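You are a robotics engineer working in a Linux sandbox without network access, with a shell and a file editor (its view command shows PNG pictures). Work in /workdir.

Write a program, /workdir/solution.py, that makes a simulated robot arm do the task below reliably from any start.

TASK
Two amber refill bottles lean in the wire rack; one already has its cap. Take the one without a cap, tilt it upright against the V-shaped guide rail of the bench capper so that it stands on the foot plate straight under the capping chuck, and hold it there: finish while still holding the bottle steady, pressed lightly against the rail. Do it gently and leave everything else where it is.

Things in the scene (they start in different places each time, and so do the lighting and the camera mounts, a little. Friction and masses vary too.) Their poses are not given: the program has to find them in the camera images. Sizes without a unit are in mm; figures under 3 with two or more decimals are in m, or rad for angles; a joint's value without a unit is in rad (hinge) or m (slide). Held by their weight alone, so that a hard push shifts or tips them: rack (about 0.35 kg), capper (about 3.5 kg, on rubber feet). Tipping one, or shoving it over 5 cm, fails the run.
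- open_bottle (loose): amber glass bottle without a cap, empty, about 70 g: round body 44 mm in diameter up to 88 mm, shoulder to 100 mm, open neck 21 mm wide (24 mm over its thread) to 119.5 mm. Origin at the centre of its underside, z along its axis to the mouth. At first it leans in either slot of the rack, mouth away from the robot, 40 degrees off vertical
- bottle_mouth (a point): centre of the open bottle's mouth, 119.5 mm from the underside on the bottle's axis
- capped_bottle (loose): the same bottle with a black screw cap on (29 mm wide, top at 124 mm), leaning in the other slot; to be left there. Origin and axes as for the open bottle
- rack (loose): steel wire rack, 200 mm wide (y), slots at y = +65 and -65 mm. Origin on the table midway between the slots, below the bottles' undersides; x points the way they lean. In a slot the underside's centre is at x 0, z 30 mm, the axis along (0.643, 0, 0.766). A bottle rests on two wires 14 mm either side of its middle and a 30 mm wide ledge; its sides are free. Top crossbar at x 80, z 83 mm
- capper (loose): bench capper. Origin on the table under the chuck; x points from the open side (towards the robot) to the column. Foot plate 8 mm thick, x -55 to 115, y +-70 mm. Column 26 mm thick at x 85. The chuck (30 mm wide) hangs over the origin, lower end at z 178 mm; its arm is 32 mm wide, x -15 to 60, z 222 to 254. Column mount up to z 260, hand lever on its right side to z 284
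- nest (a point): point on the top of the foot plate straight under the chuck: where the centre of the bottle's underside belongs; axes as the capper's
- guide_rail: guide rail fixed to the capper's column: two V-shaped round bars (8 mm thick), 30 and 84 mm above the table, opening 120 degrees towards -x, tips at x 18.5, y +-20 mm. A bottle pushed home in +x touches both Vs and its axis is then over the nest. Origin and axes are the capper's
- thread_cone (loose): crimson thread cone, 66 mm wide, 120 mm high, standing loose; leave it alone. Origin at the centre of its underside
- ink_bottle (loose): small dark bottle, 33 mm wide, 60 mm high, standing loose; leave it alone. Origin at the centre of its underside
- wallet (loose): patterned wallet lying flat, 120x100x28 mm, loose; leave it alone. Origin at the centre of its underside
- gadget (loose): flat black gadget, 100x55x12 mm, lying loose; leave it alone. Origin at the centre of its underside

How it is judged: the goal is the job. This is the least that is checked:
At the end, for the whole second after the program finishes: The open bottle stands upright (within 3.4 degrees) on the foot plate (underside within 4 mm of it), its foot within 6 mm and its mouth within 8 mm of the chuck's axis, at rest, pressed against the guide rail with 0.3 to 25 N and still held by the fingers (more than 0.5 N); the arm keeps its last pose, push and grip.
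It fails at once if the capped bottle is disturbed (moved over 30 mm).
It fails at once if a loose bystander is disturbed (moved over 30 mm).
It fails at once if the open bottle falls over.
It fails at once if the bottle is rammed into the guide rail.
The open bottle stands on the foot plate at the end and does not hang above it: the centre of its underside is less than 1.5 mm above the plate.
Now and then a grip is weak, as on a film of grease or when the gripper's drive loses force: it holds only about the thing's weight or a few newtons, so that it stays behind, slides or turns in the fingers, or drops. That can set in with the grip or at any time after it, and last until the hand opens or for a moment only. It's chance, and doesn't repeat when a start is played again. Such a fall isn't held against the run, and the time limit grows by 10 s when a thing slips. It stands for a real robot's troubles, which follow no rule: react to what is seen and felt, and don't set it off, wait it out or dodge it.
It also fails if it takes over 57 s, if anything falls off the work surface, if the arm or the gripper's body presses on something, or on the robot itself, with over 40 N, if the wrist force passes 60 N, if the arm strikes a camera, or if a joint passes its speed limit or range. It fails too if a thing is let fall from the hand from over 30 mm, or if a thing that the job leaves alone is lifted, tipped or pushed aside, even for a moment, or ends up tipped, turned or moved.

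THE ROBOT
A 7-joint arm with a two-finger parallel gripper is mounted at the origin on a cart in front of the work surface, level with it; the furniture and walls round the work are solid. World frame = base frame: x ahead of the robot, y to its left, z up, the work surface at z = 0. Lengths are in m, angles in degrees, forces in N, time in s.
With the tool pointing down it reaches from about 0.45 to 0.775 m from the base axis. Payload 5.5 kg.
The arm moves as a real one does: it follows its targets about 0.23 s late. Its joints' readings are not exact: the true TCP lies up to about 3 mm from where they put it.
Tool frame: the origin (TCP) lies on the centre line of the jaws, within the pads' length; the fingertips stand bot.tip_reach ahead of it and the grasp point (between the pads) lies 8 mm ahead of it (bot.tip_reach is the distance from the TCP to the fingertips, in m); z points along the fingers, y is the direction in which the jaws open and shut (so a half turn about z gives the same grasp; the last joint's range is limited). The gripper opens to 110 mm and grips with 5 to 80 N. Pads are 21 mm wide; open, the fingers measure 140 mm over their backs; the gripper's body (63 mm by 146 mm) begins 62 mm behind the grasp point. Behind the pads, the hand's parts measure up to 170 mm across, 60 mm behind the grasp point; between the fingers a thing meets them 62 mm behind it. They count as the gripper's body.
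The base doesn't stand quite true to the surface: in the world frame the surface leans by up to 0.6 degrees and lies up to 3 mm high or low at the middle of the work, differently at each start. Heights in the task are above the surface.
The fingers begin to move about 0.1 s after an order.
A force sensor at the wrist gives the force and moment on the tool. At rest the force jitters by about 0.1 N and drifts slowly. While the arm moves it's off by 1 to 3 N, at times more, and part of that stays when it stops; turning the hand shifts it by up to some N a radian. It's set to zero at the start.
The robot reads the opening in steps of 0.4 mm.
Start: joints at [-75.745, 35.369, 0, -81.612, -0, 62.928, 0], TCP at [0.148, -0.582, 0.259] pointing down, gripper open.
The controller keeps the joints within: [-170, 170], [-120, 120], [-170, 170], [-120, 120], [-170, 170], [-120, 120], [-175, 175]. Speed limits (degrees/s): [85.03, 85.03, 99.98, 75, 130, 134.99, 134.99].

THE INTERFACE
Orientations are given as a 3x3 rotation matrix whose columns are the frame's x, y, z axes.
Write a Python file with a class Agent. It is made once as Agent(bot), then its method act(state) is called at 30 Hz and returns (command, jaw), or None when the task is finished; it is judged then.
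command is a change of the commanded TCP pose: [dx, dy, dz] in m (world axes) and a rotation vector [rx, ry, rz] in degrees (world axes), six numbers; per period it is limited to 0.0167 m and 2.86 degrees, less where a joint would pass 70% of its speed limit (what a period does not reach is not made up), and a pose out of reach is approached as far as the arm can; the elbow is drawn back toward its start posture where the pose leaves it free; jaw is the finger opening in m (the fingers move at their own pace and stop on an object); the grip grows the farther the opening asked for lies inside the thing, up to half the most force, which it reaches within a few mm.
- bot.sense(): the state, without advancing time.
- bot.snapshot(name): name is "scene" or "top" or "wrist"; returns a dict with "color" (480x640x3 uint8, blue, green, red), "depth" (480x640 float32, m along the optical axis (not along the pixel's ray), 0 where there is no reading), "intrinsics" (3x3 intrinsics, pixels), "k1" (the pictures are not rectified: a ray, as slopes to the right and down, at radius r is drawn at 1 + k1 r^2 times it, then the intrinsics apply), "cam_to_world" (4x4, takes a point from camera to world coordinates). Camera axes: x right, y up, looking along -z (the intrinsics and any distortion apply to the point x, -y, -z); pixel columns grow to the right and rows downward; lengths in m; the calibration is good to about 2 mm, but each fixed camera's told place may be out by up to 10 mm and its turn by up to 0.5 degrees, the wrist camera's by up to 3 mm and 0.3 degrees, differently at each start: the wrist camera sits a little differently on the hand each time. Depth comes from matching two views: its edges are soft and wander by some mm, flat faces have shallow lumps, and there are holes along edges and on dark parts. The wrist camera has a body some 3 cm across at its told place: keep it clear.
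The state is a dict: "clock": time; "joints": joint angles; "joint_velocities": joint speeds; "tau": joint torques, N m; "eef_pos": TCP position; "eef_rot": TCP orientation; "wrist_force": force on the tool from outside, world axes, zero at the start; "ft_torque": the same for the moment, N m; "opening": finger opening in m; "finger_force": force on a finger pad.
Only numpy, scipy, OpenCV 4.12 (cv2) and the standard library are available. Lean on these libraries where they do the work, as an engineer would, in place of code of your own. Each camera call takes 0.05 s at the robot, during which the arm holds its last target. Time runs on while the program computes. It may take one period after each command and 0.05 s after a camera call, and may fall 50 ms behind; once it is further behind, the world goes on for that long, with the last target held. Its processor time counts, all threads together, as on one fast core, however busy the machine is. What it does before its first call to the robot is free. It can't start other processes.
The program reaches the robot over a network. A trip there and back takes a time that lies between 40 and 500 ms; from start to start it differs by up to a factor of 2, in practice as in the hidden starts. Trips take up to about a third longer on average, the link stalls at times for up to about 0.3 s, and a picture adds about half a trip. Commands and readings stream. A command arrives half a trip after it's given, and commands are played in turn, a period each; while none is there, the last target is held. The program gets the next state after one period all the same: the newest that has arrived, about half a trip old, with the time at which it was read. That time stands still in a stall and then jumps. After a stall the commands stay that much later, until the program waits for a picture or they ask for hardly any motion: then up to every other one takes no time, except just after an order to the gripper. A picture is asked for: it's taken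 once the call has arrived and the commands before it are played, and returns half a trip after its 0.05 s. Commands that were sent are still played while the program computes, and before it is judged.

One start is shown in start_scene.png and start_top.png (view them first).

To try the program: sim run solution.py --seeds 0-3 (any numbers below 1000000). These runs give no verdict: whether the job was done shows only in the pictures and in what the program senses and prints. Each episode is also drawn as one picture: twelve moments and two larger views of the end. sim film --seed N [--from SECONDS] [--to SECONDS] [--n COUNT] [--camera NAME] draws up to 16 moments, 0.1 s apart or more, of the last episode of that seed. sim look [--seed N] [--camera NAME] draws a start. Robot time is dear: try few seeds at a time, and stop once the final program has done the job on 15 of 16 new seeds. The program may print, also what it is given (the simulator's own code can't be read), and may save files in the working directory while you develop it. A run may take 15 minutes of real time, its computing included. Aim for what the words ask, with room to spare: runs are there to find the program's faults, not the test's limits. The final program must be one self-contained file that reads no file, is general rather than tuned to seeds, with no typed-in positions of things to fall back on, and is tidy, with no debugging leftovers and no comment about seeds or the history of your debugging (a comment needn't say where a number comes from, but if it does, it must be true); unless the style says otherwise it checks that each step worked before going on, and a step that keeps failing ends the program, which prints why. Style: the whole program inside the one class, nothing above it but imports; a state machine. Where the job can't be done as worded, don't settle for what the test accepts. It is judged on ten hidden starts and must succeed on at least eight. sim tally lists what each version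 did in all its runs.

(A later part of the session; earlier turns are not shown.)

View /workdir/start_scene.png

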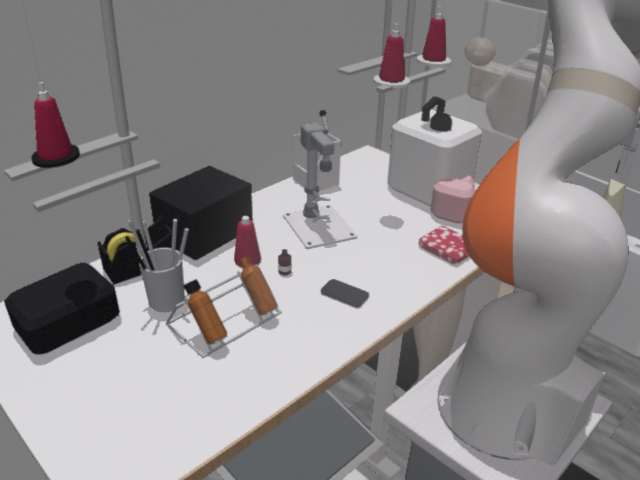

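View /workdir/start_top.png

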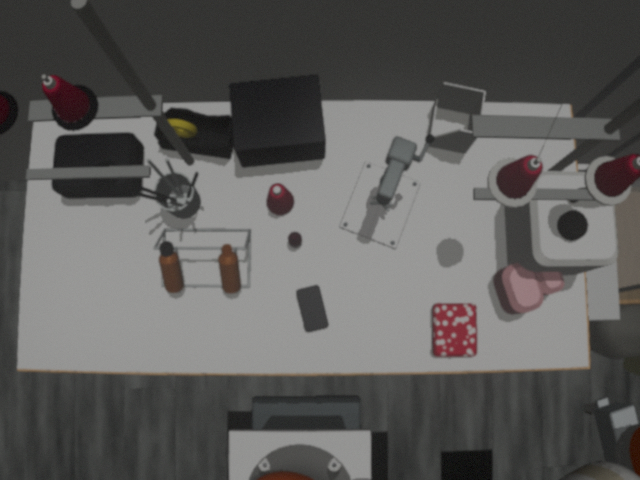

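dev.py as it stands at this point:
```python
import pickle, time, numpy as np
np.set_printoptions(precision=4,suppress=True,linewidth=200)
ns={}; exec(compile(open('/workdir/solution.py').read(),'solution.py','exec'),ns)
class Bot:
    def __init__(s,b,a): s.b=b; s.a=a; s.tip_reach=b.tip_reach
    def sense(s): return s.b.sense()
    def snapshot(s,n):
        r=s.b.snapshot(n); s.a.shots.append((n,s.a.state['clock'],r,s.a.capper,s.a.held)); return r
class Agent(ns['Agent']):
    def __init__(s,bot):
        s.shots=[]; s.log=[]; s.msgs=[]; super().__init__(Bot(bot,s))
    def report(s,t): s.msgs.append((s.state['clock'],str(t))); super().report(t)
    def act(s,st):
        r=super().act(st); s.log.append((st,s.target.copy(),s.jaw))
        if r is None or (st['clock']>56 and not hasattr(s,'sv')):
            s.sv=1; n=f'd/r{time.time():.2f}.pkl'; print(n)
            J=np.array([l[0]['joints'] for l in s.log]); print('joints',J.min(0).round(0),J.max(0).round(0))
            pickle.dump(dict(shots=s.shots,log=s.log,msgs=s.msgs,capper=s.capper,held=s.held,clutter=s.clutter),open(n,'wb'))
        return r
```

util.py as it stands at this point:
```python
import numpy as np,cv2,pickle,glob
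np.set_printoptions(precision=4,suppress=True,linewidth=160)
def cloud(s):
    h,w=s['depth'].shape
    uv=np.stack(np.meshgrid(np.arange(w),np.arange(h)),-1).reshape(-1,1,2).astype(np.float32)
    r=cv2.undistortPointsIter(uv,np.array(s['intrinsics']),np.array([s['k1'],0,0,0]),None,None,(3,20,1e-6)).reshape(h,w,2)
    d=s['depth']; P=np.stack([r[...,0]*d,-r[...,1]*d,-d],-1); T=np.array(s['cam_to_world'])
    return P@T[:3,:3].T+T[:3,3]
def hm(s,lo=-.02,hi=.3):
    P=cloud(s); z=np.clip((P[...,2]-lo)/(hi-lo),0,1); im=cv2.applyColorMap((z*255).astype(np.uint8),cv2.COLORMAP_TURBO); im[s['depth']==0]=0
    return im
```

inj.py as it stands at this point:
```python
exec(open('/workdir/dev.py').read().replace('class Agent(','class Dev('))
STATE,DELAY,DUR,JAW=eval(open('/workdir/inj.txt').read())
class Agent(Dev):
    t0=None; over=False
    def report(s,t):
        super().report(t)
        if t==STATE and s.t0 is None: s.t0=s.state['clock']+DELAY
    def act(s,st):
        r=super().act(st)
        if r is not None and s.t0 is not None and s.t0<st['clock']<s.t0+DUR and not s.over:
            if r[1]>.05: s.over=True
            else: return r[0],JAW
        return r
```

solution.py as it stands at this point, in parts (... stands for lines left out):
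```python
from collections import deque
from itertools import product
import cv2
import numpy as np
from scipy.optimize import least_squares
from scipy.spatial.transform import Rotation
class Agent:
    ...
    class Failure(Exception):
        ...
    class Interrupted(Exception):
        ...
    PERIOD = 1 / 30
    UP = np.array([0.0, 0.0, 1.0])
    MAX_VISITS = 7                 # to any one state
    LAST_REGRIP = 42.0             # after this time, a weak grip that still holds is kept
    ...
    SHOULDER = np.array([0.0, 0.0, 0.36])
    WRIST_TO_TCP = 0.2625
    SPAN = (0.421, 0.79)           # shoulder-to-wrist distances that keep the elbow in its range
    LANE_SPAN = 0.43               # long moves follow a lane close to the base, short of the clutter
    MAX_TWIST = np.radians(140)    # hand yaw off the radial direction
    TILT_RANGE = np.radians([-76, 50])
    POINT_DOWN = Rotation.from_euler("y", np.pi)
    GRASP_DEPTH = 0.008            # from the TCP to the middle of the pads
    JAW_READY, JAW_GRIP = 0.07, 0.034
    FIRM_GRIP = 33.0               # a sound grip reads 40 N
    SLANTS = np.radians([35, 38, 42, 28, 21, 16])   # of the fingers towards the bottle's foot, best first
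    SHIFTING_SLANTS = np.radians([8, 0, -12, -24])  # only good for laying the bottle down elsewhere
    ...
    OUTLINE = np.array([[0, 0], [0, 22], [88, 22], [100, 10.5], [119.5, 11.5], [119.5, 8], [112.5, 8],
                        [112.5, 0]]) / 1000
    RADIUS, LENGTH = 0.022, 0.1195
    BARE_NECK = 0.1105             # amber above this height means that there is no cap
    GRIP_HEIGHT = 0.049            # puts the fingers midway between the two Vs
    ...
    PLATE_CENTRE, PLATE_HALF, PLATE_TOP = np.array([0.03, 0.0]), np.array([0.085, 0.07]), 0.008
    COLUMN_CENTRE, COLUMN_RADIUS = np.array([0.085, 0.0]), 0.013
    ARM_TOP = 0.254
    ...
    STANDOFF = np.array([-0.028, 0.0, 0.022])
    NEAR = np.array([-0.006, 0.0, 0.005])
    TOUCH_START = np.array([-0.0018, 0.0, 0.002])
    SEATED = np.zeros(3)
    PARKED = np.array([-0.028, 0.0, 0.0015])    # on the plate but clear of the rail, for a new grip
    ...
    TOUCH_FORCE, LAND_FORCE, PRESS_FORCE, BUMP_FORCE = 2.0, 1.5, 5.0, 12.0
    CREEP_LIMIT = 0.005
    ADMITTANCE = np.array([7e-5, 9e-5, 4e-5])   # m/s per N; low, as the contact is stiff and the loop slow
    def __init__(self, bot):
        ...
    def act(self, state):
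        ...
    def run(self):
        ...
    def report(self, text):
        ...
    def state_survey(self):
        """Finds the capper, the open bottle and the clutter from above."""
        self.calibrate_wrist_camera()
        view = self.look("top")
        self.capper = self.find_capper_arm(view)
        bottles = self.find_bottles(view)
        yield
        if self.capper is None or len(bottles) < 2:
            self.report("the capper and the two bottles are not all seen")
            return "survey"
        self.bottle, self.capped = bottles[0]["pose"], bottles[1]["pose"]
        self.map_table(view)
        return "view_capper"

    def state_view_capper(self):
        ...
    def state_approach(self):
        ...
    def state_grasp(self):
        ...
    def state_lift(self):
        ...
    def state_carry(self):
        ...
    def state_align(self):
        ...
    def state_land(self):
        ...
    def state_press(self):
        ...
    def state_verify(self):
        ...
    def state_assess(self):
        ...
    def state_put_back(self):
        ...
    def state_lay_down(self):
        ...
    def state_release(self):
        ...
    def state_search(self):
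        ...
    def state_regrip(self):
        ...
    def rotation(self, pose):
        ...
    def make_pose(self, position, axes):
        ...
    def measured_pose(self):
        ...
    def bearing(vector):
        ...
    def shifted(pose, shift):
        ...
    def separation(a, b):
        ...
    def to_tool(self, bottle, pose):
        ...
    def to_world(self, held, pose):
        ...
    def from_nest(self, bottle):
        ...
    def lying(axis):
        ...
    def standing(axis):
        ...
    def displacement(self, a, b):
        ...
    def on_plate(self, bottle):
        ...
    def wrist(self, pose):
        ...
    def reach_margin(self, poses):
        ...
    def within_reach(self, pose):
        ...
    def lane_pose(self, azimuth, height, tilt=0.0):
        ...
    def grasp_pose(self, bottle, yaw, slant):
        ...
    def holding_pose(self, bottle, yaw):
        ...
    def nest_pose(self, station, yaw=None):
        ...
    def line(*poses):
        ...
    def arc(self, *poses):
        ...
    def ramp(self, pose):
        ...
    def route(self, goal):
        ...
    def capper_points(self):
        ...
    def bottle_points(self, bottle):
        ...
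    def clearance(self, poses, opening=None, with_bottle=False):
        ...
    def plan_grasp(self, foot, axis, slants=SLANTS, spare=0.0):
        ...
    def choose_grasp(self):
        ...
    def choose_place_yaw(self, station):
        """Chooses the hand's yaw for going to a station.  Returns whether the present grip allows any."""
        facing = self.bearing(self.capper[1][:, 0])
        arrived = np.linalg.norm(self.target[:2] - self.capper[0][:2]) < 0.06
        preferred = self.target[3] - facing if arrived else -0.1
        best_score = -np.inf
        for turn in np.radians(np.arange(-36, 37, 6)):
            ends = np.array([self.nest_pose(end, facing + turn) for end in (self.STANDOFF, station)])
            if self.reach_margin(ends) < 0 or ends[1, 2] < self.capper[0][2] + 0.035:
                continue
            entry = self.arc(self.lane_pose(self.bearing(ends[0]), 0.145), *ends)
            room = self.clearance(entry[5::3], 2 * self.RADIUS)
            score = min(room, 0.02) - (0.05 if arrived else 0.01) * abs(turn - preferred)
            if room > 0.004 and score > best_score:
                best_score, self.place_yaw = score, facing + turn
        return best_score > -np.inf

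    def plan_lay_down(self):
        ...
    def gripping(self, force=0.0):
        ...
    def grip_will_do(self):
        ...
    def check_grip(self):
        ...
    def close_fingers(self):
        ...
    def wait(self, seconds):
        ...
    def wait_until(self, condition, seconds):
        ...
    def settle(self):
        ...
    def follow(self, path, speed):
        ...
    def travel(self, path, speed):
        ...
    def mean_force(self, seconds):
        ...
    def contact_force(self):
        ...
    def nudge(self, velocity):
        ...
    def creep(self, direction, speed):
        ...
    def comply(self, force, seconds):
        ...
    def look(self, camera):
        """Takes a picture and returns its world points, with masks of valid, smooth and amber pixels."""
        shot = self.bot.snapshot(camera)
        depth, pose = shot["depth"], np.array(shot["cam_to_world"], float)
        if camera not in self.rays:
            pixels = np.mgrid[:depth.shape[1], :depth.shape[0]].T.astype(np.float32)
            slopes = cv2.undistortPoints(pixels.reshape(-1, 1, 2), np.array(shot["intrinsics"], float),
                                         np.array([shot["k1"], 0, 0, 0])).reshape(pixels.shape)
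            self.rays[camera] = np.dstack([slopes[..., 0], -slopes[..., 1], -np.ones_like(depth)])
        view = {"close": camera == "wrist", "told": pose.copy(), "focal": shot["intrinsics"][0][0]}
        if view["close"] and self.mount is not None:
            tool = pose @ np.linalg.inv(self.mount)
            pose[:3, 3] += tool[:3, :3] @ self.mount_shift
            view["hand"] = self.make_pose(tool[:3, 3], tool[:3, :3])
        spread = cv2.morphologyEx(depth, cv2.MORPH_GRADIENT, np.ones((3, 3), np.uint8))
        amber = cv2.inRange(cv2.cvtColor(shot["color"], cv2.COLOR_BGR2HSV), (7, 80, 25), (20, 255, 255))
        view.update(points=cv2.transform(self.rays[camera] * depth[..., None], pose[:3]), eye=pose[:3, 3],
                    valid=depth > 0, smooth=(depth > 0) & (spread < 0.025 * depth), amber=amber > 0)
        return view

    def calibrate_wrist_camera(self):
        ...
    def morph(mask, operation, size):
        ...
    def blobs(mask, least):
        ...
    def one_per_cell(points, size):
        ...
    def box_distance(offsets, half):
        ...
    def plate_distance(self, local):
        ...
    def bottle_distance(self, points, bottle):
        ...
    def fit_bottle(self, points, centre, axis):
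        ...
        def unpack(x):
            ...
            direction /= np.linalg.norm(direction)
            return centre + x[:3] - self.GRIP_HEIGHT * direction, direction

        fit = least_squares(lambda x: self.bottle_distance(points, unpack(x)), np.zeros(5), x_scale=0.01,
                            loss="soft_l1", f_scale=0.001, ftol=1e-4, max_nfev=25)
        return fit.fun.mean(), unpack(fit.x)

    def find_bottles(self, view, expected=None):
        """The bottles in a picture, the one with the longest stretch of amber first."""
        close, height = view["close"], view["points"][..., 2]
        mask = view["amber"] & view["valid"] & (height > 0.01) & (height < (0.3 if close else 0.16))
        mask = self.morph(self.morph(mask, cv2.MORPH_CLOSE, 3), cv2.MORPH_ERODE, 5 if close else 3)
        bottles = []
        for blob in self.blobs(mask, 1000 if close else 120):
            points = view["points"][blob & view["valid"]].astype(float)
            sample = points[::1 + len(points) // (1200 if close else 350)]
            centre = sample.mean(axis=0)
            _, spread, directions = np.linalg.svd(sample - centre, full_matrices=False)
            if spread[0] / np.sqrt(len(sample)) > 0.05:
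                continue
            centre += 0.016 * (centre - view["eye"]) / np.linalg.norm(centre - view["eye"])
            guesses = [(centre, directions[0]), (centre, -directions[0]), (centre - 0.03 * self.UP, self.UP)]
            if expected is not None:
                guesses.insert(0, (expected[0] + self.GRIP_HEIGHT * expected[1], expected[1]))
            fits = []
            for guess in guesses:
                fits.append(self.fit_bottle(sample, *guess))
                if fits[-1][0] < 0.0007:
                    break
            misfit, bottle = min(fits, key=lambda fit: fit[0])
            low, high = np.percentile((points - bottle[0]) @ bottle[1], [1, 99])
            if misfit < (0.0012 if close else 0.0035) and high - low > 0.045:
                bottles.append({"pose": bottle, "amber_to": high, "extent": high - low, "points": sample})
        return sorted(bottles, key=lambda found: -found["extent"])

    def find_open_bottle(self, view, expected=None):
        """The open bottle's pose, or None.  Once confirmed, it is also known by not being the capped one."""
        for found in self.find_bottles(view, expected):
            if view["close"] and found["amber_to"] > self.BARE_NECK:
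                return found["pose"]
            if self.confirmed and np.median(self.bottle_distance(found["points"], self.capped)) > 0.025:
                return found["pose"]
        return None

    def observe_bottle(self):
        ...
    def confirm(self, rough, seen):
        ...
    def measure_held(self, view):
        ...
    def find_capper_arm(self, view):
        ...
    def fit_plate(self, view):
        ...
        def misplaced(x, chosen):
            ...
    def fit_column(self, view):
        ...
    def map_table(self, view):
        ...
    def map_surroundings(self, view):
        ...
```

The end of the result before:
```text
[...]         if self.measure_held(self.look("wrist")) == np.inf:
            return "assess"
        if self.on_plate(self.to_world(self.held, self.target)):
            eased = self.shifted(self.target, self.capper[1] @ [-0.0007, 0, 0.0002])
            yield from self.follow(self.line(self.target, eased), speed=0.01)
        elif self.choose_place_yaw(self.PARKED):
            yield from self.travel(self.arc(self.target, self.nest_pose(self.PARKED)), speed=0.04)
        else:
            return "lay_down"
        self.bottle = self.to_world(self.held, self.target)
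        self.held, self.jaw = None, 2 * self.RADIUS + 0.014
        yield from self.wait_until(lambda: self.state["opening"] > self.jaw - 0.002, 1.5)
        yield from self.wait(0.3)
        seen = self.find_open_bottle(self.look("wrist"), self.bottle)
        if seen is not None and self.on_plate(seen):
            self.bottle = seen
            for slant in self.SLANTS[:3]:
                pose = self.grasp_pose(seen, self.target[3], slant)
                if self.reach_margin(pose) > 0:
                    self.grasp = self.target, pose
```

```bash
cd /workdir; sed -i 's/np.arange(-36, 37, 6)/np.arange(-42, 43, 6)/' solution.py; cat > swap.py <<'E'
exec(open('/workdir/dev.py').read().replace('class Agent(','class Dev('))
class Agent(Dev):
    def state_survey(s):
        r=yield from super().state_survey()
        s.bottle,s.capped=s.capped,s.bottle
        return r
    def state_verify(s):
        r=yield from super().state_verify()
        for i in range(3):
            print('hold',((yield from s.mean_force(.6))-s.force_zero)@s.capper[1])
        return r
E
sim run swap.py --seeds 122; sim run swap.py --seeds 115; sim run dev.py --seeds 131; echo "('press',1.0,30,0.0443)" > inj.txt; sim run inj.py --seeds 104
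python3 - <<'E'
from util import *
from solution import Agent
from scipy.spatial.transform import Rotation as R
d=pickle.load(open('d/r1799218892.68.pkl','rb')); S=d['shots']
class B:
    def snapshot(s,n): return S[0][2]
a=Agent(B()); a.state=d['log'][0][0]; a.target=a.measured_pose(); a.jaw=.034; a.calibrate_wrist_camera(); a.clutter=d['clutter']; a.capped=(np.array([.47,.15,.03]),np.array([.64,0,.77])); a.held=d['held']
for r in(.58,.59,.6,.61):
  o=[]
  for yaw in(-27,-17,-7,6):
    a.capper=(r*np.array([np.cos(-.28),np.sin(-.28),0]),R.from_euler('z',yaw,degrees=True).as_matrix()); o.append(a.choose_place_yaw(a.SEATED) and round(np.degrees(a.place_yaw)-yaw))
  print(r,o)
E
```

```text
seed 122: ran (39.47 s, 0.15 s of it while the program computed)
  peaks (forces smoothed over 0.04 s; joint_speed as a share of its limit): {'wrist_N': 4.21, 'joint_speed': 0.56}
  printed:
      0.0 s  survey
      0.6 s  view_capper
      4.6 s  approach
      8.1 s  approach
     10.8 s  grasp
     14.2 s  lift
     15.4 s  carry
     20.7 s  align
     24.2 s  land
     27.7 s  press
     35.4 s  verify
     36.2 s  foot [ 0.2 -0.4  0.8] mm from the nest, lean 0.2 deg, force [-3.8 -1.2  2. ] N, grip 40 N
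    hold [-3.749  -1.1717  1.9933]
    hold [-3.782  -1.152   2.0758]
    hold [-3.8199 -1.1309  2.0564]
     38.0 s  done
    d/r1799219337.63.pkl
    joints [ -76.   13.  -51. -117.  -27.  -23.   -0.] [ 40.  73.  25. -82.  32.  63.  57.]
seed 122 drawn, picture: /workdir/pics/film_77_122.png
1 run
seed 115: ran (35.97 s, 0.07 s of it while the program computed)
  peaks (forces smoothed over 0.04 s; joint_speed as a share of its limit): {'wrist_N': 4.84, 'joint_speed': 0.44}
  printed:
      0.0 s  survey
      0.5 s  view_capper
      4.4 s  approach
      7.5 s  grasp
     10.9 s  lift
     12.2 s  carry
     17.7 s  align
     21.1 s  land
     24.8 s  press
     31.9 s  verify
     32.7 s  foot [ 0.2 -0.1  0.5] mm from the nest, lean 0.1 deg, force [-4.7 -0.   2. ] N, grip 40 N
    hold [-4.699  -0.0625  1.9428]
    hold [-4.671  -0.0755  1.9978]
    hold [-4.6208 -0.0503  1.9922]
     34.5 s  done
    d/r1799219445.69.pkl
    joints [ -76.   13.   -5. -117.  -24.  -32.  -29.] [ 11.  62.  33. -82.   6.  63.  25.]
seed 115 drawn, picture: /workdir/pics/film_78_115.png
1 run
seed 131: ran (34.39 s, 0.18 s of it while the program computed)
  peaks (forces smoothed over 0.04 s; joint_speed as a share of its limit): {'wrist_N': 4.37, 'joint_speed': 0.46}
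  printed:
      0.0 s  survey
      0.4 s  view_capper
      4.5 s  approach
      7.3 s  grasp
     10.5 s  lift
     11.7 s  carry
     17.1 s  align
     20.5 s  land
     24.2 s  press
     32.2 s  verify
     33.0 s  foot [0.4 0.8 0.2] mm from the nest, lean 0.2 deg, force [-4.5  0.8  1.7] N, grip 40 N
     33.0 s  done
    d/r1799219539.61.pkl
    joints [ -76.   13.   -1. -117.  -38.  -19.  -50.] [ 18.  71.  48. -82.   0.  63.  40.]
seed 131 drawn, picture: /workdir/pics/film_79_131.png
1 run
seed 104: ran (44.48 s, 0.17 s of it while the program computed)
  peaks (forces smoothed over 0.04 s; joint_speed as a share of its limit): {'wrist_N': 4.36, 'joint_speed': 0.5}
  printed:
      0.0 s  survey
      0.5 s  view_capper
      4.3 s  approach
      7.4 s  grasp
     10.7 s  lift
     11.9 s  carry
     17.1 s  align
     20.3 s  land
     23.8 s  press
     25.6 s  the rail is not felt, or the grip is weak
     25.6 s  regrip
     27.1 s  grasp
     28.8 s  align
     31.4 s  land
     34.9 s  press
     42.3 s  verify
     43.0 s  foot [-0.  -0.3  0.7] mm from the nest, lean 0.1 deg, force [-4.2 -0.6  2. ] N, grip 40 N
     43.0 s  done
    d/r1799219657.82.pkl
    joints [ -76.   13.  -38. -118.  -23.  -33.   -0.] [ 22.  64.  23. -82.  24.  63.  46.]
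seed 104 drawn, picture: /workdir/pics/film_80_104.png
1 run
0.58 [-30, False, 30, 18]
0.59 [-24, -36, 30, 12]
0.6 [-24, -36, 24, 12]
0.61 [-18, -30, 24, 6]
```

View /workdir/pics/film_78_115.png

```bash
cd /workdir; python3 - <<'E'
from util import *
from solution import Agent
for f in sorted(glob.glob('d/*.pkl')):
    d=pickle.load(open(f,'rb')); sh=d['top'] if 'top' in d else d['shots'][1][2]
    class B:
        def snapshot(s,n): return sh
    a=Agent(B()); v=a.look('top'); hsv=cv2.cvtColor(sh['color'],cv2.COLOR_BGR2HSV); o=[]
    for x in a.find_bottles(v):
        ft,ax=x['pose']; tip=ft+.112*ax
        rays=a.rays['top']@v['told'][:3,:3].T; rays=rays/np.linalg.norm(rays,axis=2,keepdims=True)
        near=np.linalg.norm(np.cross(rays,tip-v['eye']),axis=2)<.022
        V=hsv[...,2]; ref=np.median(V[near&v['amber']]) if (near&v['amber']).any() else 70
        o.append((round(float(x['extent']),3),round(float(x['amber_to']),3),int((near&~v['amber']&(V<.3*np.median(V[200:350,100:500]))).sum()),int((near&v['amber']).sum())))
    print(f[-10:],o)
E
```

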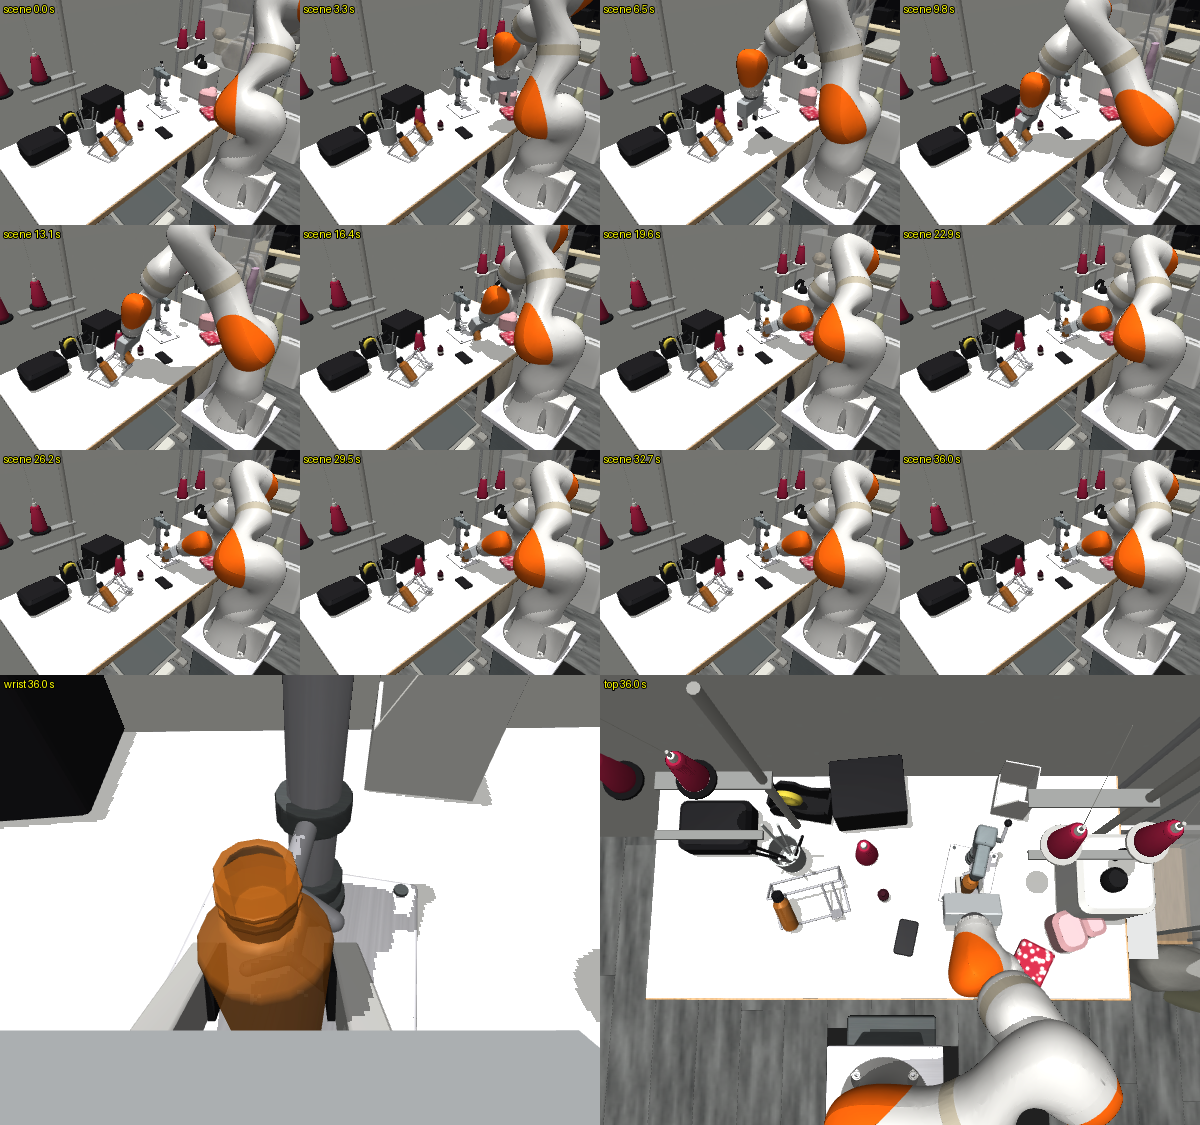

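```text
952.58.pkl [(0.109, 0.118, 0, 169), (0.102, 0.104, 140, 66)]
952.74.pkl [(0.104, 0.116, 0, 150), (0.092, 0.104, 136, 93)]
952.77.pkl [(0.114, 0.116, 0, 155), (0.093, 0.105, 139, 84)]
953.90.pkl [(0.111, 0.115, 0, 135), (0.104, 0.108, 143, 118)]
108.42.pkl [(0.109, 0.118, 0, 169), (0.102, 0.104, 140, 66)]
108.71.pkl [(0.111, 0.115, 0, 135), (0.104, 0.108, 143, 118)]
489.70.pkl [(0.111, 0.117, 0, 141), (0.099, 0.105, 140, 106)]
501.55.pkl [(0.109, 0.116, 0, 165), (0.098, 0.104, 140, 82)]
902.25.pkl [(0.106, 0.115, 1, 148), (0.088, 0.101, 136, 66)]
908.44.pkl [(0.113, 0.119, 0, 173), (0.097, 0.109, 141, 112)]
917.89.pkl [(0.11, 0.115, 0, 175), (0.098, 0.105, 129, 89)]
948.84.pkl [(0.103, 0.113, 0, 159), (0.095, 0.102, 132, 73)]
449.52.pkl [(0.111, 0.118, 0, 173), (0.096, 0.093, 0, 121)]
640.05.pkl [(0.109, 0.115, 0, 143), (0.094, 0.101, 129, 52)]
644.24.pkl [(0.109, 0.115, 0, 143), (0.094, 0.101, 129, 52)]
867.20.pkl [(0.107, 0.115, 0, 141), (0.092, 0.087, 0, 108)]
038.07.pkl [(0.109, 0.115, 0, 143), (0.094, 0.101, 129, 52)]
113.10.pkl [(0.108, 0.115, 0, 143), (0.096, 0.106, 141, 118)]
127.33.pkl [(0.116, 0.118, 0, 170), (0.09, 0.089, 0, 100)]
338.08.pkl [(0.108, 0.118, 0, 179), (0.091, 0.1, 149, 56)]
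431.41.pkl [(0.116, 0.118, 0, 170), (0.09, 0.089, 0, 100)]
434.91.pkl [(0.107, 0.115, 0, 153), (0.091, 0.104, 129, 81)]
450.18.pkl [(0.108, 0.115, 0, 143), (0.096, 0.106, 141, 118)]
687.36.pkl [(0.108, 0.115, 0, 143), (0.096, 0.106, 141, 118)]
769.13.pkl [(0.108, 0.116, 0, 185), (0.095, 0.102, 144, 58)]
770.95.pkl [(0.111, 0.115, 0, 167), (0.1, 0.109, 136, 109)]
774.59.pkl [(0.106, 0.117, 0, 138), (0.091, 0.089, 0, 98)]
796.76.pkl [(0.11, 0.117, 0, 148), (0.093, 0.09, 0, 126)]
850.70.pkl [(0.101, 0.115, 0, 172), (0.088, 0.104, 121, 82)]
864.79.pkl [(0.112, 0.12, 0, 198), (0.089, 0.098, 132, 26)]
868.32.pkl [(0.11, 0.119, 0, 198), (0.1, 0.109, 136, 120)]
892.68.pkl [(0.104, 0.114, 0, 150), (0.099, 0.098, 123, 19)]
337.63.pkl [(0.105, 0.115, 0, 161), (0.097, 0.104, 133, 85)]
445.69.pkl [(0.1, 0.102, 0, 68), (0.097, 0.115, 0, 141)]
539.61.pkl [(0.11, 0.115, 0, 145), (0.091, 0.101, 139, 66)]
657.82.pkl [(0.111, 0.117, 0, 153), (0.1, 0.104, 137, 93)]
```

```bash
cd /workdir; python3 - <<'E'
s=open('solution.py').read()
def rep(a,b):
    global s
    assert s.count(a)==1,a
    s=s.replace(a,b)
rep("        bottles = self.find_bottles(view)\n        yield","        bottles = [found[\"pose\"] for found in self.find_bottles(view, mouth_up=True)]\n        yield")
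rep("len(bottles) < 2:","len(bottles) != 2:")
rep('''bottles[0]["pose"], bottles[1]["pose"]''','''sorted(bottles, key=lambda bottle: self.cap_pixels(view, bottle))''')
rep("def find_bottles(self, view, expected=None):","def find_bottles(self, view, expected=None, mouth_up=False):")
rep('''            if expected is not None:
                guesses.insert''','''            if mouth_up:
                guesses = [guess for guess in guesses if guess[1][2] >= 0]
            if expected is not None:
                guesses.insert''')
rep('''        amber = cv2.inRange(cv2.cvtColor(shot["color"], cv2.COLOR_BGR2HSV), (7, 80, 25), (20, 255, 255))
''','''        hsv = cv2.cvtColor(shot["color"], cv2.COLOR_BGR2HSV)
''')
rep('''                    valid=depth > 0, smooth=(depth > 0) & (spread < 0.025 * depth), amber=amber > 0)''',
'''                    valid=depth > 0, smooth=(depth > 0) & (spread < 0.025 * depth),
                    amber=cv2.inRange(hsv, (7, 80, 25), (20, 255, 255)) > 0, brightness=hsv[..., 2])''')
rep('''view = {"close": camera == "wrist", "told": pose.copy(), "focal": shot["intrinsics"][0][0]}''','''view = {"close": camera == "wrist", "told": pose.copy(), "rays": self.rays[camera],
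                "focal": shot["intrinsics"][0][0]}''')
rep('''    def find_open_bottle(''','''    def cap_pixels(self, view, bottle):
        """The number of black pixels where the bottle's cap would be."""
        neck = (bottle[0] + self.BARE_NECK * bottle[1] - view["eye"]) @ view["told"][:3, :3]
        near = np.linalg.norm(view["rays"] * -neck[2] - neck, axis=-1) < self.RADIUS
        table = view["valid"] & (np.abs(view["points"][..., 2]) < 0.02)
        return np.sum(near & ~view["amber"] & (view["brightness"] < 0.33 * np.median(view["brightness"][table])))

    def find_open_bottle(''')
open('solution.py','w').write(s)
E
python3 - <<'E'
from util import *
from solution import Agent
for f in sorted(glob.glob('d/*.pkl')):
    d=pickle.load(open(f,'rb')); sh=d['top'] if 'top' in d else d['shots'][1][2]
    class B:
        def snapshot(s,n): return sh
    a=Agent(B()); v=a.look('top')
    print([(int(a.cap_pixels(v,x['pose'])),round(float(x['pose'][1][2]),2)) for x in a.find_bottles(v,mouth_up=True)],end=' ')
E
cat > sv.py <<'E'
import numpy as np
ns={}; exec(compile(open('/workdir/solution.py').read(),'solution.py','exec'),ns)
class Agent(ns['Agent']):
    def report(s,t):
        if t not in('survey','view_capper','done'): print('!!',t)
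    def cap_pixels(s,v,b):
        r=super().cap_pixels(v,b); s.ex=getattr(s,'ex',[])+[(int(r),round(float(b[1][2]),2))]; return r
    def state_view_capper(s):
        s.jaw=.07; s.choose_grasp(); print('R',sorted(s.ex))
        yield
        return 'done'
E
echo; sim run sv.py --seeds 140-169 | grep -E "R |!!|Error|stopped" | tr -d '\n'; sed -n '/def settle/,$p' solution.py
```

```text
[(0, 0.73), (143, 0.78)] [(1, 0.76), (141, 0.79)] [(0, 0.8), (146, 0.78)] [(0, 0.74), (143, 0.82)] [(0, 0.73), (143, 0.78)] [(0, 0.74), (143, 0.82)] [(0, 0.74), (145, 0.81)] [(0, 0.74), (143, 0.79)] [(1, 0.78), (138, 0.77)] [(0, 0.81), (143, 0.81)] [(0, 0.79), (133, 0.77)] [(0, 0.8), (137, 0.76)] [(0, 0.75), (133, 0.74)] [(0, 0.75), (132, 0.74)] [(0, 0.75), (132, 0.74)] [(0, 0.78), (125, 0.71)] [(0, 0.75), (132, 0.74)] [(0, 0.75), (146, 0.79)] [(0, 0.79), (133, 0.69)] [(0, 0.77), (156, 0.74)] [(0, 0.79), (133, 0.69)] [(0, 0.81), (137, 0.77)] [(0, 0.75), (146, 0.79)] [(0, 0.75), (146, 0.79)] [(0, 0.79), (149, 0.79)] [(0, 0.8), (141, 0.82)] [(0, 0.78), (108, 0.75)] [(0, 0.76), (136, 0.74)] [(0, 0.77), (139, 0.77)] [(0, 0.82), (139, 0.72)] [(0, 0.81), (137, 0.82)] [(0, 0.73), (128, 0.75)] [(0, 0.76), (138, 0.81)] [(0, 0.84), (0, 0.78)] [(0, 0.77), (143, 0.77)] [(0, 0.76), (135, 0.8)] 
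    R [(0, 0.78), (147, 0.77)]    R [(0, 0.77), (143, 0.74)]    R [(0, 0.79), (134, 0.74)]    R [(0, 0.78), (129, 0.8)]    R [(0, 0.74), (115, 0.75)]    R [(0, 0.78), (144, 0.73)]    R [(0, 0.77), (145, 0.79)]    R [(0, 0.74), (147, 0.79)]    R [(0, 0.75), (130, 0.71)]    R [(0, 0.77), (142, 0.74)]    R [(0, 0.78), (134, 0.79)]    R [(0, 0.78), (111, 0.79)]    R [(0, 0.76), (130, 0.77)]    R [(0, 0.77), (147, 0.79)]    R [(0, 0.78), (147, 0.76)]    R [(0, 0.79), (143, 0.72)]    R [(0, 0.75), (136, 0.79)]    R [(2, 0.75), (146, 0.8)]    R [(0, 0.78), (77, 0.79)]    R [(0, 0.77), (145, 0.76)]    R [(0, 0.78), (128, 0.75)]    R [(0, 0.79), (138, 0.72)]    R [(0, 0.74), (144, 0.74)]    R [(0, 0.76), (161, 0.78)]    R [(0, 0.77), (146, 0.75)]    R [(0, 0.74), (114, 0.81)]    R [(0, 0.77), (154, 0.78)]    R [(0, 0.75), (133, 0.8)]    R [(0, 0.79), (155, 0.76)]    R [(0, 0.77), (100, 0.71)]    def settle(self):
        """Waits for the arm.  If it stops short of the target, takes over its pose and returns False."""
        start = moving = self.state["clock"]
        while self.separation(self.measured_pose(), self.target) > 0.0003:
            now = self.state["clock"]
            if np.abs(self.state["joint_velocities"]).max() > 0.5:
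                moving = now
            if now > start + 3 or (now > moving + 0.5 and now > start + 1.3):
                self.target = self.sent = self.measured_pose()
                return False
            yield
        return True

    def follow(self, path, speed):
        """Streams a path with rounded corners, slower where a joint would have to turn fast."""
        wrist = self.wrist(path)
        sideways = np.sin(path[:, 5]) * np.sin(path[:, 3] - self.bearing(wrist))
        seconds = np.max([self.separation(path[:-1], path[1:]) / speed,
                          np.abs(np.diff(np.linalg.norm(wrist, axis=1))) / 0.17,   # folds the elbow
                          np.abs(np.diff(sideways)) / 0.35,                        # swings the elbow
                          np.abs(np.diff(path[:, 5])) / 0.85], axis=0)             # bends the wrist
        ticks = np.r_[0, np.cumsum(seconds + 1e-9)] / self.PERIOD
        window = np.hanning(15)
        samples = np.arange(1 - len(window), ticks[-1] + len(window))
        stream = np.column_stack([np.convolve(np.interp(samples, ticks, column), window / window.sum(), "valid")
                                  for column in path.T])
        recent = deque(maxlen=10)   # a bump is a sudden change; the sensor's zero wanders as the hand turns
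        for index, self.target in enumerate(stream):
            yield
            self.check_grip()
            recent.append(self.state["wrist_force"])
            if np.linalg.norm(recent[-1] - recent[0]) > self.BUMP_FORCE:
                for self.target in stream[index::-1][:20]:
                    yield
                yield from self.wait(0.5)
                raise self.Interrupted("the hand bumped into something")

    def travel(self, path, speed):
        """Follows a path and makes up what the arm's speed limits left undone."""
        for _ in range(3):
            yield from self.follow(path, speed)
            if (yield from self.settle()):
                return
            self.report(f"the arm stopped {self.separation(self.target, path[-1]) * 1000:.1f} mm short")
            path, speed = self.line(self.target, path[-1]), min(speed, 0.05)
        raise self.Failure("the arm does not reach its goal")

    def mean_force(self, seconds):
        readings = []
        for _ in self.wait(seconds):
            yield
            readings.append(self.state["wrist_force"])
        return np.mean(readings, axis=0)

    def contact_force(self):
        """The force on the bottle, in the capper's axes."""
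        return (self.state["wrist_force"] - self.force_zero) @ self.capper[1]

    def nudge(self, velocity):
        """One period's motion in the capper's axes; none while the readings stall."""
        if self.fresh:
            self.target = self.shifted(self.target, self.capper[1] @ velocity * self.PERIOD)
        yield
        self.check_grip()

    def creep(self, direction, speed):
        """Moves along a capper axis until it meets resistance.  Returns False if none comes, or the grip fades."""
        start, heading = self.target[:3], self.capper[1] @ direction
        grip = deque([True], maxlen=15)
        while (self.target[:3] - start) @ heading < self.CREEP_LIMIT and any(grip):
            felt = self.contact_force()
            if -felt @ direction > self.TOUCH_FORCE:
                lead = (self.target[:3] - self.state["eef_pos"]) @ heading   # ordered, but not yet done
                self.target = self.shifted(self.target, -max(lead - 0.00008, 0) * heading)
                yield from self.wait(0.5)
                return True
            stay_down = self.ADMITTANCE[2] * (felt[2] - self.LAND_FORCE) * self.UP
            yield from self.nudge(speed * direction + stay_down)
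            grip.append(self.grip_will_do())
        return False

    def comply(self, force, seconds):
        """Steers the contact force towards the given one, until it is close or the time is up."""
        errors = deque(maxlen=12)
        for _ in self.wait(seconds):
            errors.append(self.contact_force() - force)
            if len(errors) == errors.maxlen and np.abs(np.mean(errors, axis=0)).max() < 0.7:
                return
            yield from self.nudge(self.ADMITTANCE * errors[-1])

    # ------------------------------------------------------------------ vision

    def look(self, camera):
        """Takes a picture and returns its world points, with masks of valid, smooth and amber pixels."""
        shot = self.bot.snapshot(camera)
        depth, pose = shot["depth"], np.array(shot["cam_to_world"], float)
        if camera not in self.rays:
            pixels = np.mgrid[:depth.shape[1], :depth.shape[0]].T.astype(np.float32)
            slopes = cv2.undistortPoints(pixels.reshape(-1, 1, 2), np.array(shot["intrinsics"], float),
                                         np.array([shot["k1"], 0, 0, 0])).reshape(pixels.shape)
            self.rays[camera] = np.dstack([slopes[..., 0], -slopes[..., 1], -np.ones_like(depth)])
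        view = {"close": camera == "wrist", "told": pose.copy(), "rays": self.rays[camera],
                "focal": shot["intrinsics"][0][0]}
        if view["close"] and self.mount is not None:
            tool = pose @ np.linalg.inv(self.mount)
            pose[:3, 3] += tool[:3, :3] @ self.mount_shift
            view["hand"] = self.make_pose(tool[:3, 3], tool[:3, :3])
        spread = cv2.morphologyEx(depth, cv2.MORPH_GRADIENT, np.ones((3, 3), np.uint8))
        hsv = cv2.cvtColor(shot["color"], cv2.COLOR_BGR2HSV)
        view.update(points=cv2.transform(self.rays[camera] * depth[..., None], pose[:3]), eye=pose[:3, 3],
                    valid=depth > 0, smooth=(depth > 0) & (spread < 0.025 * depth),
                    amber=cv2.inRange(hsv, (7, 80, 25), (20, 255, 255)) > 0, brightness=hsv[..., 2])
        return view

    def calibrate_wrist_camera(self):
        """Finds the camera's sideways mounting error from the open pads, which lie symmetrically."""
        self.mount = None
        view = self.look("wrist")
        tool = np.eye(4)
        tool[:3, :3], tool[:3, 3] = self.state["eef_rot"], self.state["eef_pos"]
        self.mount = np.linalg.inv(tool) @ view["told"]
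        x, y, z = ((view["points"][view["valid"]] - tool[:3, 3]) @ tool[:3, :3]).T
        pads = (np.abs(x) < 0.005) & (z > 0) & (z < 0.014) & (np.abs(np.abs(y) - self.state["opening"] / 2) < 0.006)
        faces = y[pads & (y > 0)], y[pads & (y < 0)]
        if min(map(len, faces)) > 30:
            self.mount_shift[1] = -(np.median(faces[0]) + np.median(faces[1])) / 2

    @staticmethod
    def morph(mask, operation, size):
        return cv2.morphologyEx(mask.astype(np.uint8), operation, np.ones((size, size), np.uint8)) > 0

    @staticmethod
    def blobs(mask, least):
        count, labels, stats, _ = cv2.connectedComponentsWithStats(mask.astype(np.uint8))
        return [labels == i for i in range(1, count) if stats[i, cv2.CC_STAT_AREA] >= least]

    @staticmethod
    def one_per_cell(points, size):
        return points[np.unique(np.floor(points / size), axis=0, return_index=True)[1]]

    @staticmethod
    def box_distance(offsets, half):
        """Signed distance to a box, given offsets from its centre."""
        over = np.abs(offsets) - half
        return np.linalg.norm(np.maximum(over, 0), axis=-1) + np.minimum(over.max(axis=-1), 0)

    def plate_distance(self, local):
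        """Signed distance to the foot plate's outline, of points in the capper's frame."""
        return self.box_distance(local[:, :2] - self.PLATE_CENTRE, self.PLATE_HALF)

    def bottle_distance(self, points, bottle):
        """Distance of points to a bottle's surface."""
        offsets = points - bottle[0]
        height = offsets @ bottle[1]
        section = np.c_[height, np.linalg.norm(offsets - np.outer(height, bottle[1]), axis=1)]
        edges, offsets = np.diff(self.OUTLINE, axis=0), section[:, None] - self.OUTLINE[:-1]
        along = np.clip((offsets * edges).sum(-1) / (edges * edges).sum(-1), 0, 1)
        return np.linalg.norm(offsets - along[..., None] * edges, axis=-1).min(axis=1)

    def fit_bottle(self, points, centre, axis):
        """Fits the bottle's surface to points, from a guess.  Returns (mean misfit, bottle pose)."""
        across = np.linalg.svd(axis[None])[2][1:]

        def unpack(x):
            direction = axis + x[3:] @ across / 0.05
            direction /= np.linalg.norm(direction)
            return centre + x[:3] - self.GRIP_HEIGHT * direction, direction

        fit = least_squares(lambda x: self.bottle_distance(points, unpack(x)), np.zeros(5), x_scale=0.01,
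                            loss="soft_l1", f_scale=0.001, ftol=1e-4, max_nfev=25)
        return fit.fun.mean(), unpack(fit.x)

    def find_bottles(self, view, expected=None, mouth_up=False):
        """The bottles in a picture, the one with the longest stretch of amber first."""
        close, height = view["close"], view["points"][..., 2]
        mask = view["amber"] & view["valid"] & (height > 0.01) & (height < (0.3 if close else 0.16))
        mask = self.morph(self.morph(mask, cv2.MORPH_CLOSE, 3), cv2.MORPH_ERODE, 5 if close else 3)
        bottles = []
        for blob in self.blobs(mask, 1000 if close else 120):
            points = view["points"][blob & view["valid"]].astype(float)
            sample = points[::1 + len(points) // (1200 if close else 350)]
            centre = sample.mean(axis=0)
            _, spread, directions = np.linalg.svd(sample - centre, full_matrices=False)
            if spread[0] / np.sqrt(len(sample)) > 0.05:
                continue
            centre += 0.016 * (centre - view["eye"]) / np.linalg.norm(centre - view["eye"])
            guesses = [(centre, directions[0]), (centre, -directions[0]), (centre - 0.03 * self.UP, self.UP)]
            if mouth_up:
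                guesses = [guess for guess in guesses if guess[1][2] >= 0]
            if expected is not None:
                guesses.insert(0, (expected[0] + self.GRIP_HEIGHT * expected[1], expected[1]))
            fits = []
            for guess in guesses:
                fits.append(self.fit_bottle(sample, *guess))
                if fits[-1][0] < 0.0007:
                    break
            misfit, bottle = min(fits, key=lambda fit: fit[0])
            low, high = np.percentile((points - bottle[0]) @ bottle[1], [1, 99])
            if misfit < (0.0012 if close else 0.0035) and high - low > 0.045:
                bottles.append({"pose": bottle, "amber_to": high, "extent": high - low, "points": sample})
        return sorted(bottles, key=lambda found: -found["extent"])

    def cap_pixels(self, view, bottle):
        """The number of black pixels where the bottle's cap would be."""
        neck = (bottle[0] + self.BARE_NECK * bottle[1] - view["eye"]) @ view["told"][:3, :3]
        near = np.linalg.norm(view["rays"] * -neck[2] - neck, axis=-1) < self.RADIUS
        table = view["valid"] & (np.abs(view["points"][..., 2]) < 0.02)
        return np.sum(near & ~view["amber"] & (view["brightness"] < 0.33 * np.median(view["brightness"][table])))

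    def find_open_bottle(self, view, expected=None):
        """The open bottle's pose, or None.  Once confirmed, it is also known by not being the capped one."""
        for found in self.find_bottles(view, expected):
            if view["close"] and found["amber_to"] > self.BARE_NECK:
                return found["pose"]
            if self.confirmed and np.median(self.bottle_distance(found["points"], self.capped)) > 0.025:
                return found["pose"]
        return None

    def observe_bottle(self):
        """Measures the free bottle and its surroundings with the wrist camera.  Returns whether it is seen.

        Out of the rack, the bottle is watched until it has stopped rolling or rocking.
        """
        for attempt in range(8):
            view = self.look("wrist")
            before, seen = self.bottle, self.find_open_bottle(view, self.bottle)
            if seen is None:
                return False
            self.bottle = seen
            if not self.confirmed:
                self.confirm(before, seen)
            leaning = not (self.lying(seen[1]) or self.standing(seen[1]))
            if leaning or (attempt > 0 and self.displacement(before, seen) < 0.002):
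                break
            yield from self.wait(0.25)
        self.map_surroundings(view)
        return True

    def confirm(self, rough, seen):
        """Uses the first close sight of the open bottle to correct what the fixed cameras told."""
        self.confirmed = True
        shift = seen[0] - rough[0] + self.GRIP_HEIGHT * (seen[1] - rough[1])
        if np.linalg.norm(shift) > 0.06:   # the two bottles had been mixed up
            self.capped = rough
            return
        self.capped = self.capped[0] + shift, self.capped[1]
        self.clutter = self.clutter + shift * [1, 1, 0]

    def measure_held(self, view):
        """Updates the bottle's pose in the hand.  Returns how far it has moved there, inf if it is gone."""
        expected = self.to_world(self.held, view["hand"])
        seen = self.find_open_bottle(view, expected)
        if seen is None:
            return np.inf
        foot, axis = self.to_tool(seen, view["hand"])
        if np.linalg.norm(np.cross(self.GRASP_DEPTH * self.UP - foot, axis)) > self.RADIUS:
            return np.inf
        self.held = foot, axis
        return self.displacement(expected, seen)

    def find_capper_arm(self, view):
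        """A rough capper pose from the narrow bar that its arm and column mount make from above."""
        points = view["points"]
        level = view["valid"] & (np.abs(points[..., 2] - self.ARM_TOP) < 0.022)
        level = self.morph(self.morph(level, cv2.MORPH_CLOSE, 3), cv2.MORPH_OPEN, 7)
        best, best_error = None, 0.045
        for blob in self.blobs(level, 300):
            top = points[blob & view["smooth"]].astype(float)
            if len(top) < 100 or top[:, 2].std() > 0.008:
                continue
            centre = top[:, :2].mean(axis=0)
            ahead = np.linalg.svd(top[:, :2] - centre, full_matrices=False)[2][0]
            axes = Rotation.from_euler("z", self.bearing(ahead * np.sign(ahead @ centre))).as_matrix()
            low, high = np.percentile((top[:, :2] - centre) @ axes[:2, :2], [1, 99], axis=0)
            error = np.abs(high - low - [0.115, 0.04]).sum()
            if error < best_error:
                best, best_error = (np.r_[centre, 0.0] + (low[0] + 0.015) * axes[:, 0], axes), error
        return best

    def fit_plate(self, view):
        """Refines the capper's pose from the step between table and foot plate, or returns None."""
        origin, axes = self.capper
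        usable = view["smooth"] & ~self.morph(view["amber"], cv2.MORPH_DILATE, 15)
        points = (view["points"][::2, ::2][usable[::2, ::2]] - origin) @ axes
        points = points[(self.plate_distance(points) < 0.06) & (np.abs(points[:, 2]) < 0.025)]
        outside = self.plate_distance(points)
        if min((outside > 0.02).sum(), (outside < -0.02).sum()) < 200:
            return None

        # Table and plate are parallel planes, one plate's thickness apart.
        design = np.c_[points[:, :2], np.ones(len(points))]
        plane = np.array([0, 0, np.median(points[outside > 0.02, 2])])
        for tolerance in (0.003, 0.002, 0.0015):
            on_plate = points[:, 2] - design @ plane > self.PLATE_TOP / 2
            level = points[:, 2] - self.PLATE_TOP * on_plate
            flat = np.abs(level - design @ plane) < tolerance
            plane = np.linalg.lstsq(design[flat], level[flat], rcond=None)[0]

        # Plate points lie inside the outline; table points, and the sight lines to them, outside.
        points, on_plate = points[flat], on_plate[flat]
        sight = (view["eye"] - origin) @ axes - points
        grazing = points + sight * self.PLATE_TOP / sight[:, 2:]

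        def misplaced(x, chosen):
            turn = Rotation.from_euler("z", x[2] / 0.1).as_matrix()
            direct, passing = (self.plate_distance((p[chosen] - [x[0], x[1], 0]) @ turn) for p in (points, grazing))
            return np.where(on_plate[chosen], direct, -np.minimum(direct, passing))

        x = np.zeros(3)
        for band, margin in ((0.03, 0.008), (0.006, 0.0025)):
            chosen = np.flatnonzero(np.abs(misplaced(x, slice(None))) < band)
            chosen = chosen[::1 + len(chosen) // 2500]
            if len(chosen) < 100:
                return None
            x = least_squares(lambda x: np.maximum(misplaced(x, chosen) + margin, 0), x, x_scale=0.01,
                              loss="soft_l1", f_scale=margin, ftol=1e-5, max_nfev=30).x
        if np.mean(misplaced(x, chosen) > 0.002) > 0.05:
            return None
        normal, ahead = [-plane[0], -plane[1], 1.0], [np.cos(x[2] / 0.1), np.sin(x[2] / 0.1), 0]
        turn, _ = Rotation.align_vectors([normal, ahead], [self.UP, [1, 0, 0]], weights=[np.inf, 1])
        return origin + axes @ np.r_[x[:2], plane @ [x[0], x[1], 1]], axes @ turn.as_matrix()

    def fit_column(self, view):
        """Refines the capper's place from the bare column above the rail, or returns None."""
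        origin, axes = self.capper
        points = (view["points"][::2, ::2][(view["smooth"] & ~view["amber"])[::2, ::2]] - origin) @ axes
        xy = points[(points[:, 2] > 0.1) & (points[:, 2] < 0.2), :2] - self.COLUMN_CENTRE
        xy = xy[np.linalg.norm(xy, axis=1) < self.COLUMN_RADIUS + 0.008]
        if len(xy) < 200:
            return None
        fit = least_squares(lambda x: np.linalg.norm(xy - x, axis=1) - self.COLUMN_RADIUS, np.zeros(2),
                            x_scale=0.01, loss="soft_l1", f_scale=0.0005)
        return (origin + axes[:, :2] @ fit.x, axes) if np.median(np.abs(fit.fun)) < 0.001 else None

    def map_table(self, view):
        """Notes the obstacles in front of the robot and the clear spots between them."""
        points = view["points"].astype(float)
        ahead = view["valid"] & (points[..., 0] > 0.26) & (np.hypot(points[..., 0], points[..., 1]) < 0.9)
        design = np.dstack([points[..., :2], np.ones(ahead.shape)])
        height = points[..., 2]
        for tolerance in (0.025, 0.006):
            table = ahead & (np.abs(height) < tolerance)
            height = height - design @ np.linalg.lstsq(design[table][::10], height[table][::10], rcond=None)[0]
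        points[..., 2] = height

        bare = self.morph(ahead & (np.abs(height) < 0.005), cv2.MORPH_CLOSE, 5)
        room = cv2.distanceTransform(bare.astype(np.uint8), cv2.DIST_L2, 5) * view["eye"][2] / view["focal"]
        spots = self.one_per_cell(points[(room > 0.075) & view["valid"]] * [1, 1, 0], 0.04)
        self.free_spots = spots[self.plate_distance((spots - self.capper[0]) @ self.capper[1]) > 0.09]

        clutter = self.one_per_cell(points[ahead & (height > 0.015)], 0.012)
        self.clutter = clutter[(self.plate_distance((clutter - self.capper[0]) @ self.capper[1]) > 0)
                               & (self.bottle_distance(clutter, self.bottle) > 0.02)
                               & (self.bottle_distance(clutter, self.capped) > 0.02)]

    def map_surroundings(self, view):
        """Replaces the obstacles next to the bottle with those in a wrist picture, low ones included."""
        usable = self.morph(view["smooth"] & ~view["amber"], cv2.MORPH_ERODE, 3)
        points = view["points"][::3, ::3][usable[::3, ::3]].astype(float)
        centre = self.bottle[0] + self.GRIP_HEIGHT * self.bottle[1]
        table = points[np.abs(points[:, 2]) < 0.012, 2]
        if len(table) < 500:
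            return
        local = self.rotation(view["hand"]).inv().apply(points - view["hand"][:3])
        on_hand = (local[:, 2] < -0.045) | np.all(np.abs(local - [0, 0, -0.01]) < [0.018, 0.06, 0.04], axis=1)
        points = points[~on_hand & (points[:, 2] > np.median(table) + 0.005)
                        & (np.linalg.norm(points[:, :2] - centre[:2], axis=1) < 0.09)]
        points = self.one_per_cell(points[self.bottle_distance(points, self.bottle) > 0.006], 0.006)
        far = (np.linalg.norm(self.clutter[:, :2] - centre[:2], axis=1) > 0.07) | (self.clutter[:, 2] > 0.14)
        self.clutter = np.vstack([self.clutter[far], points])
```

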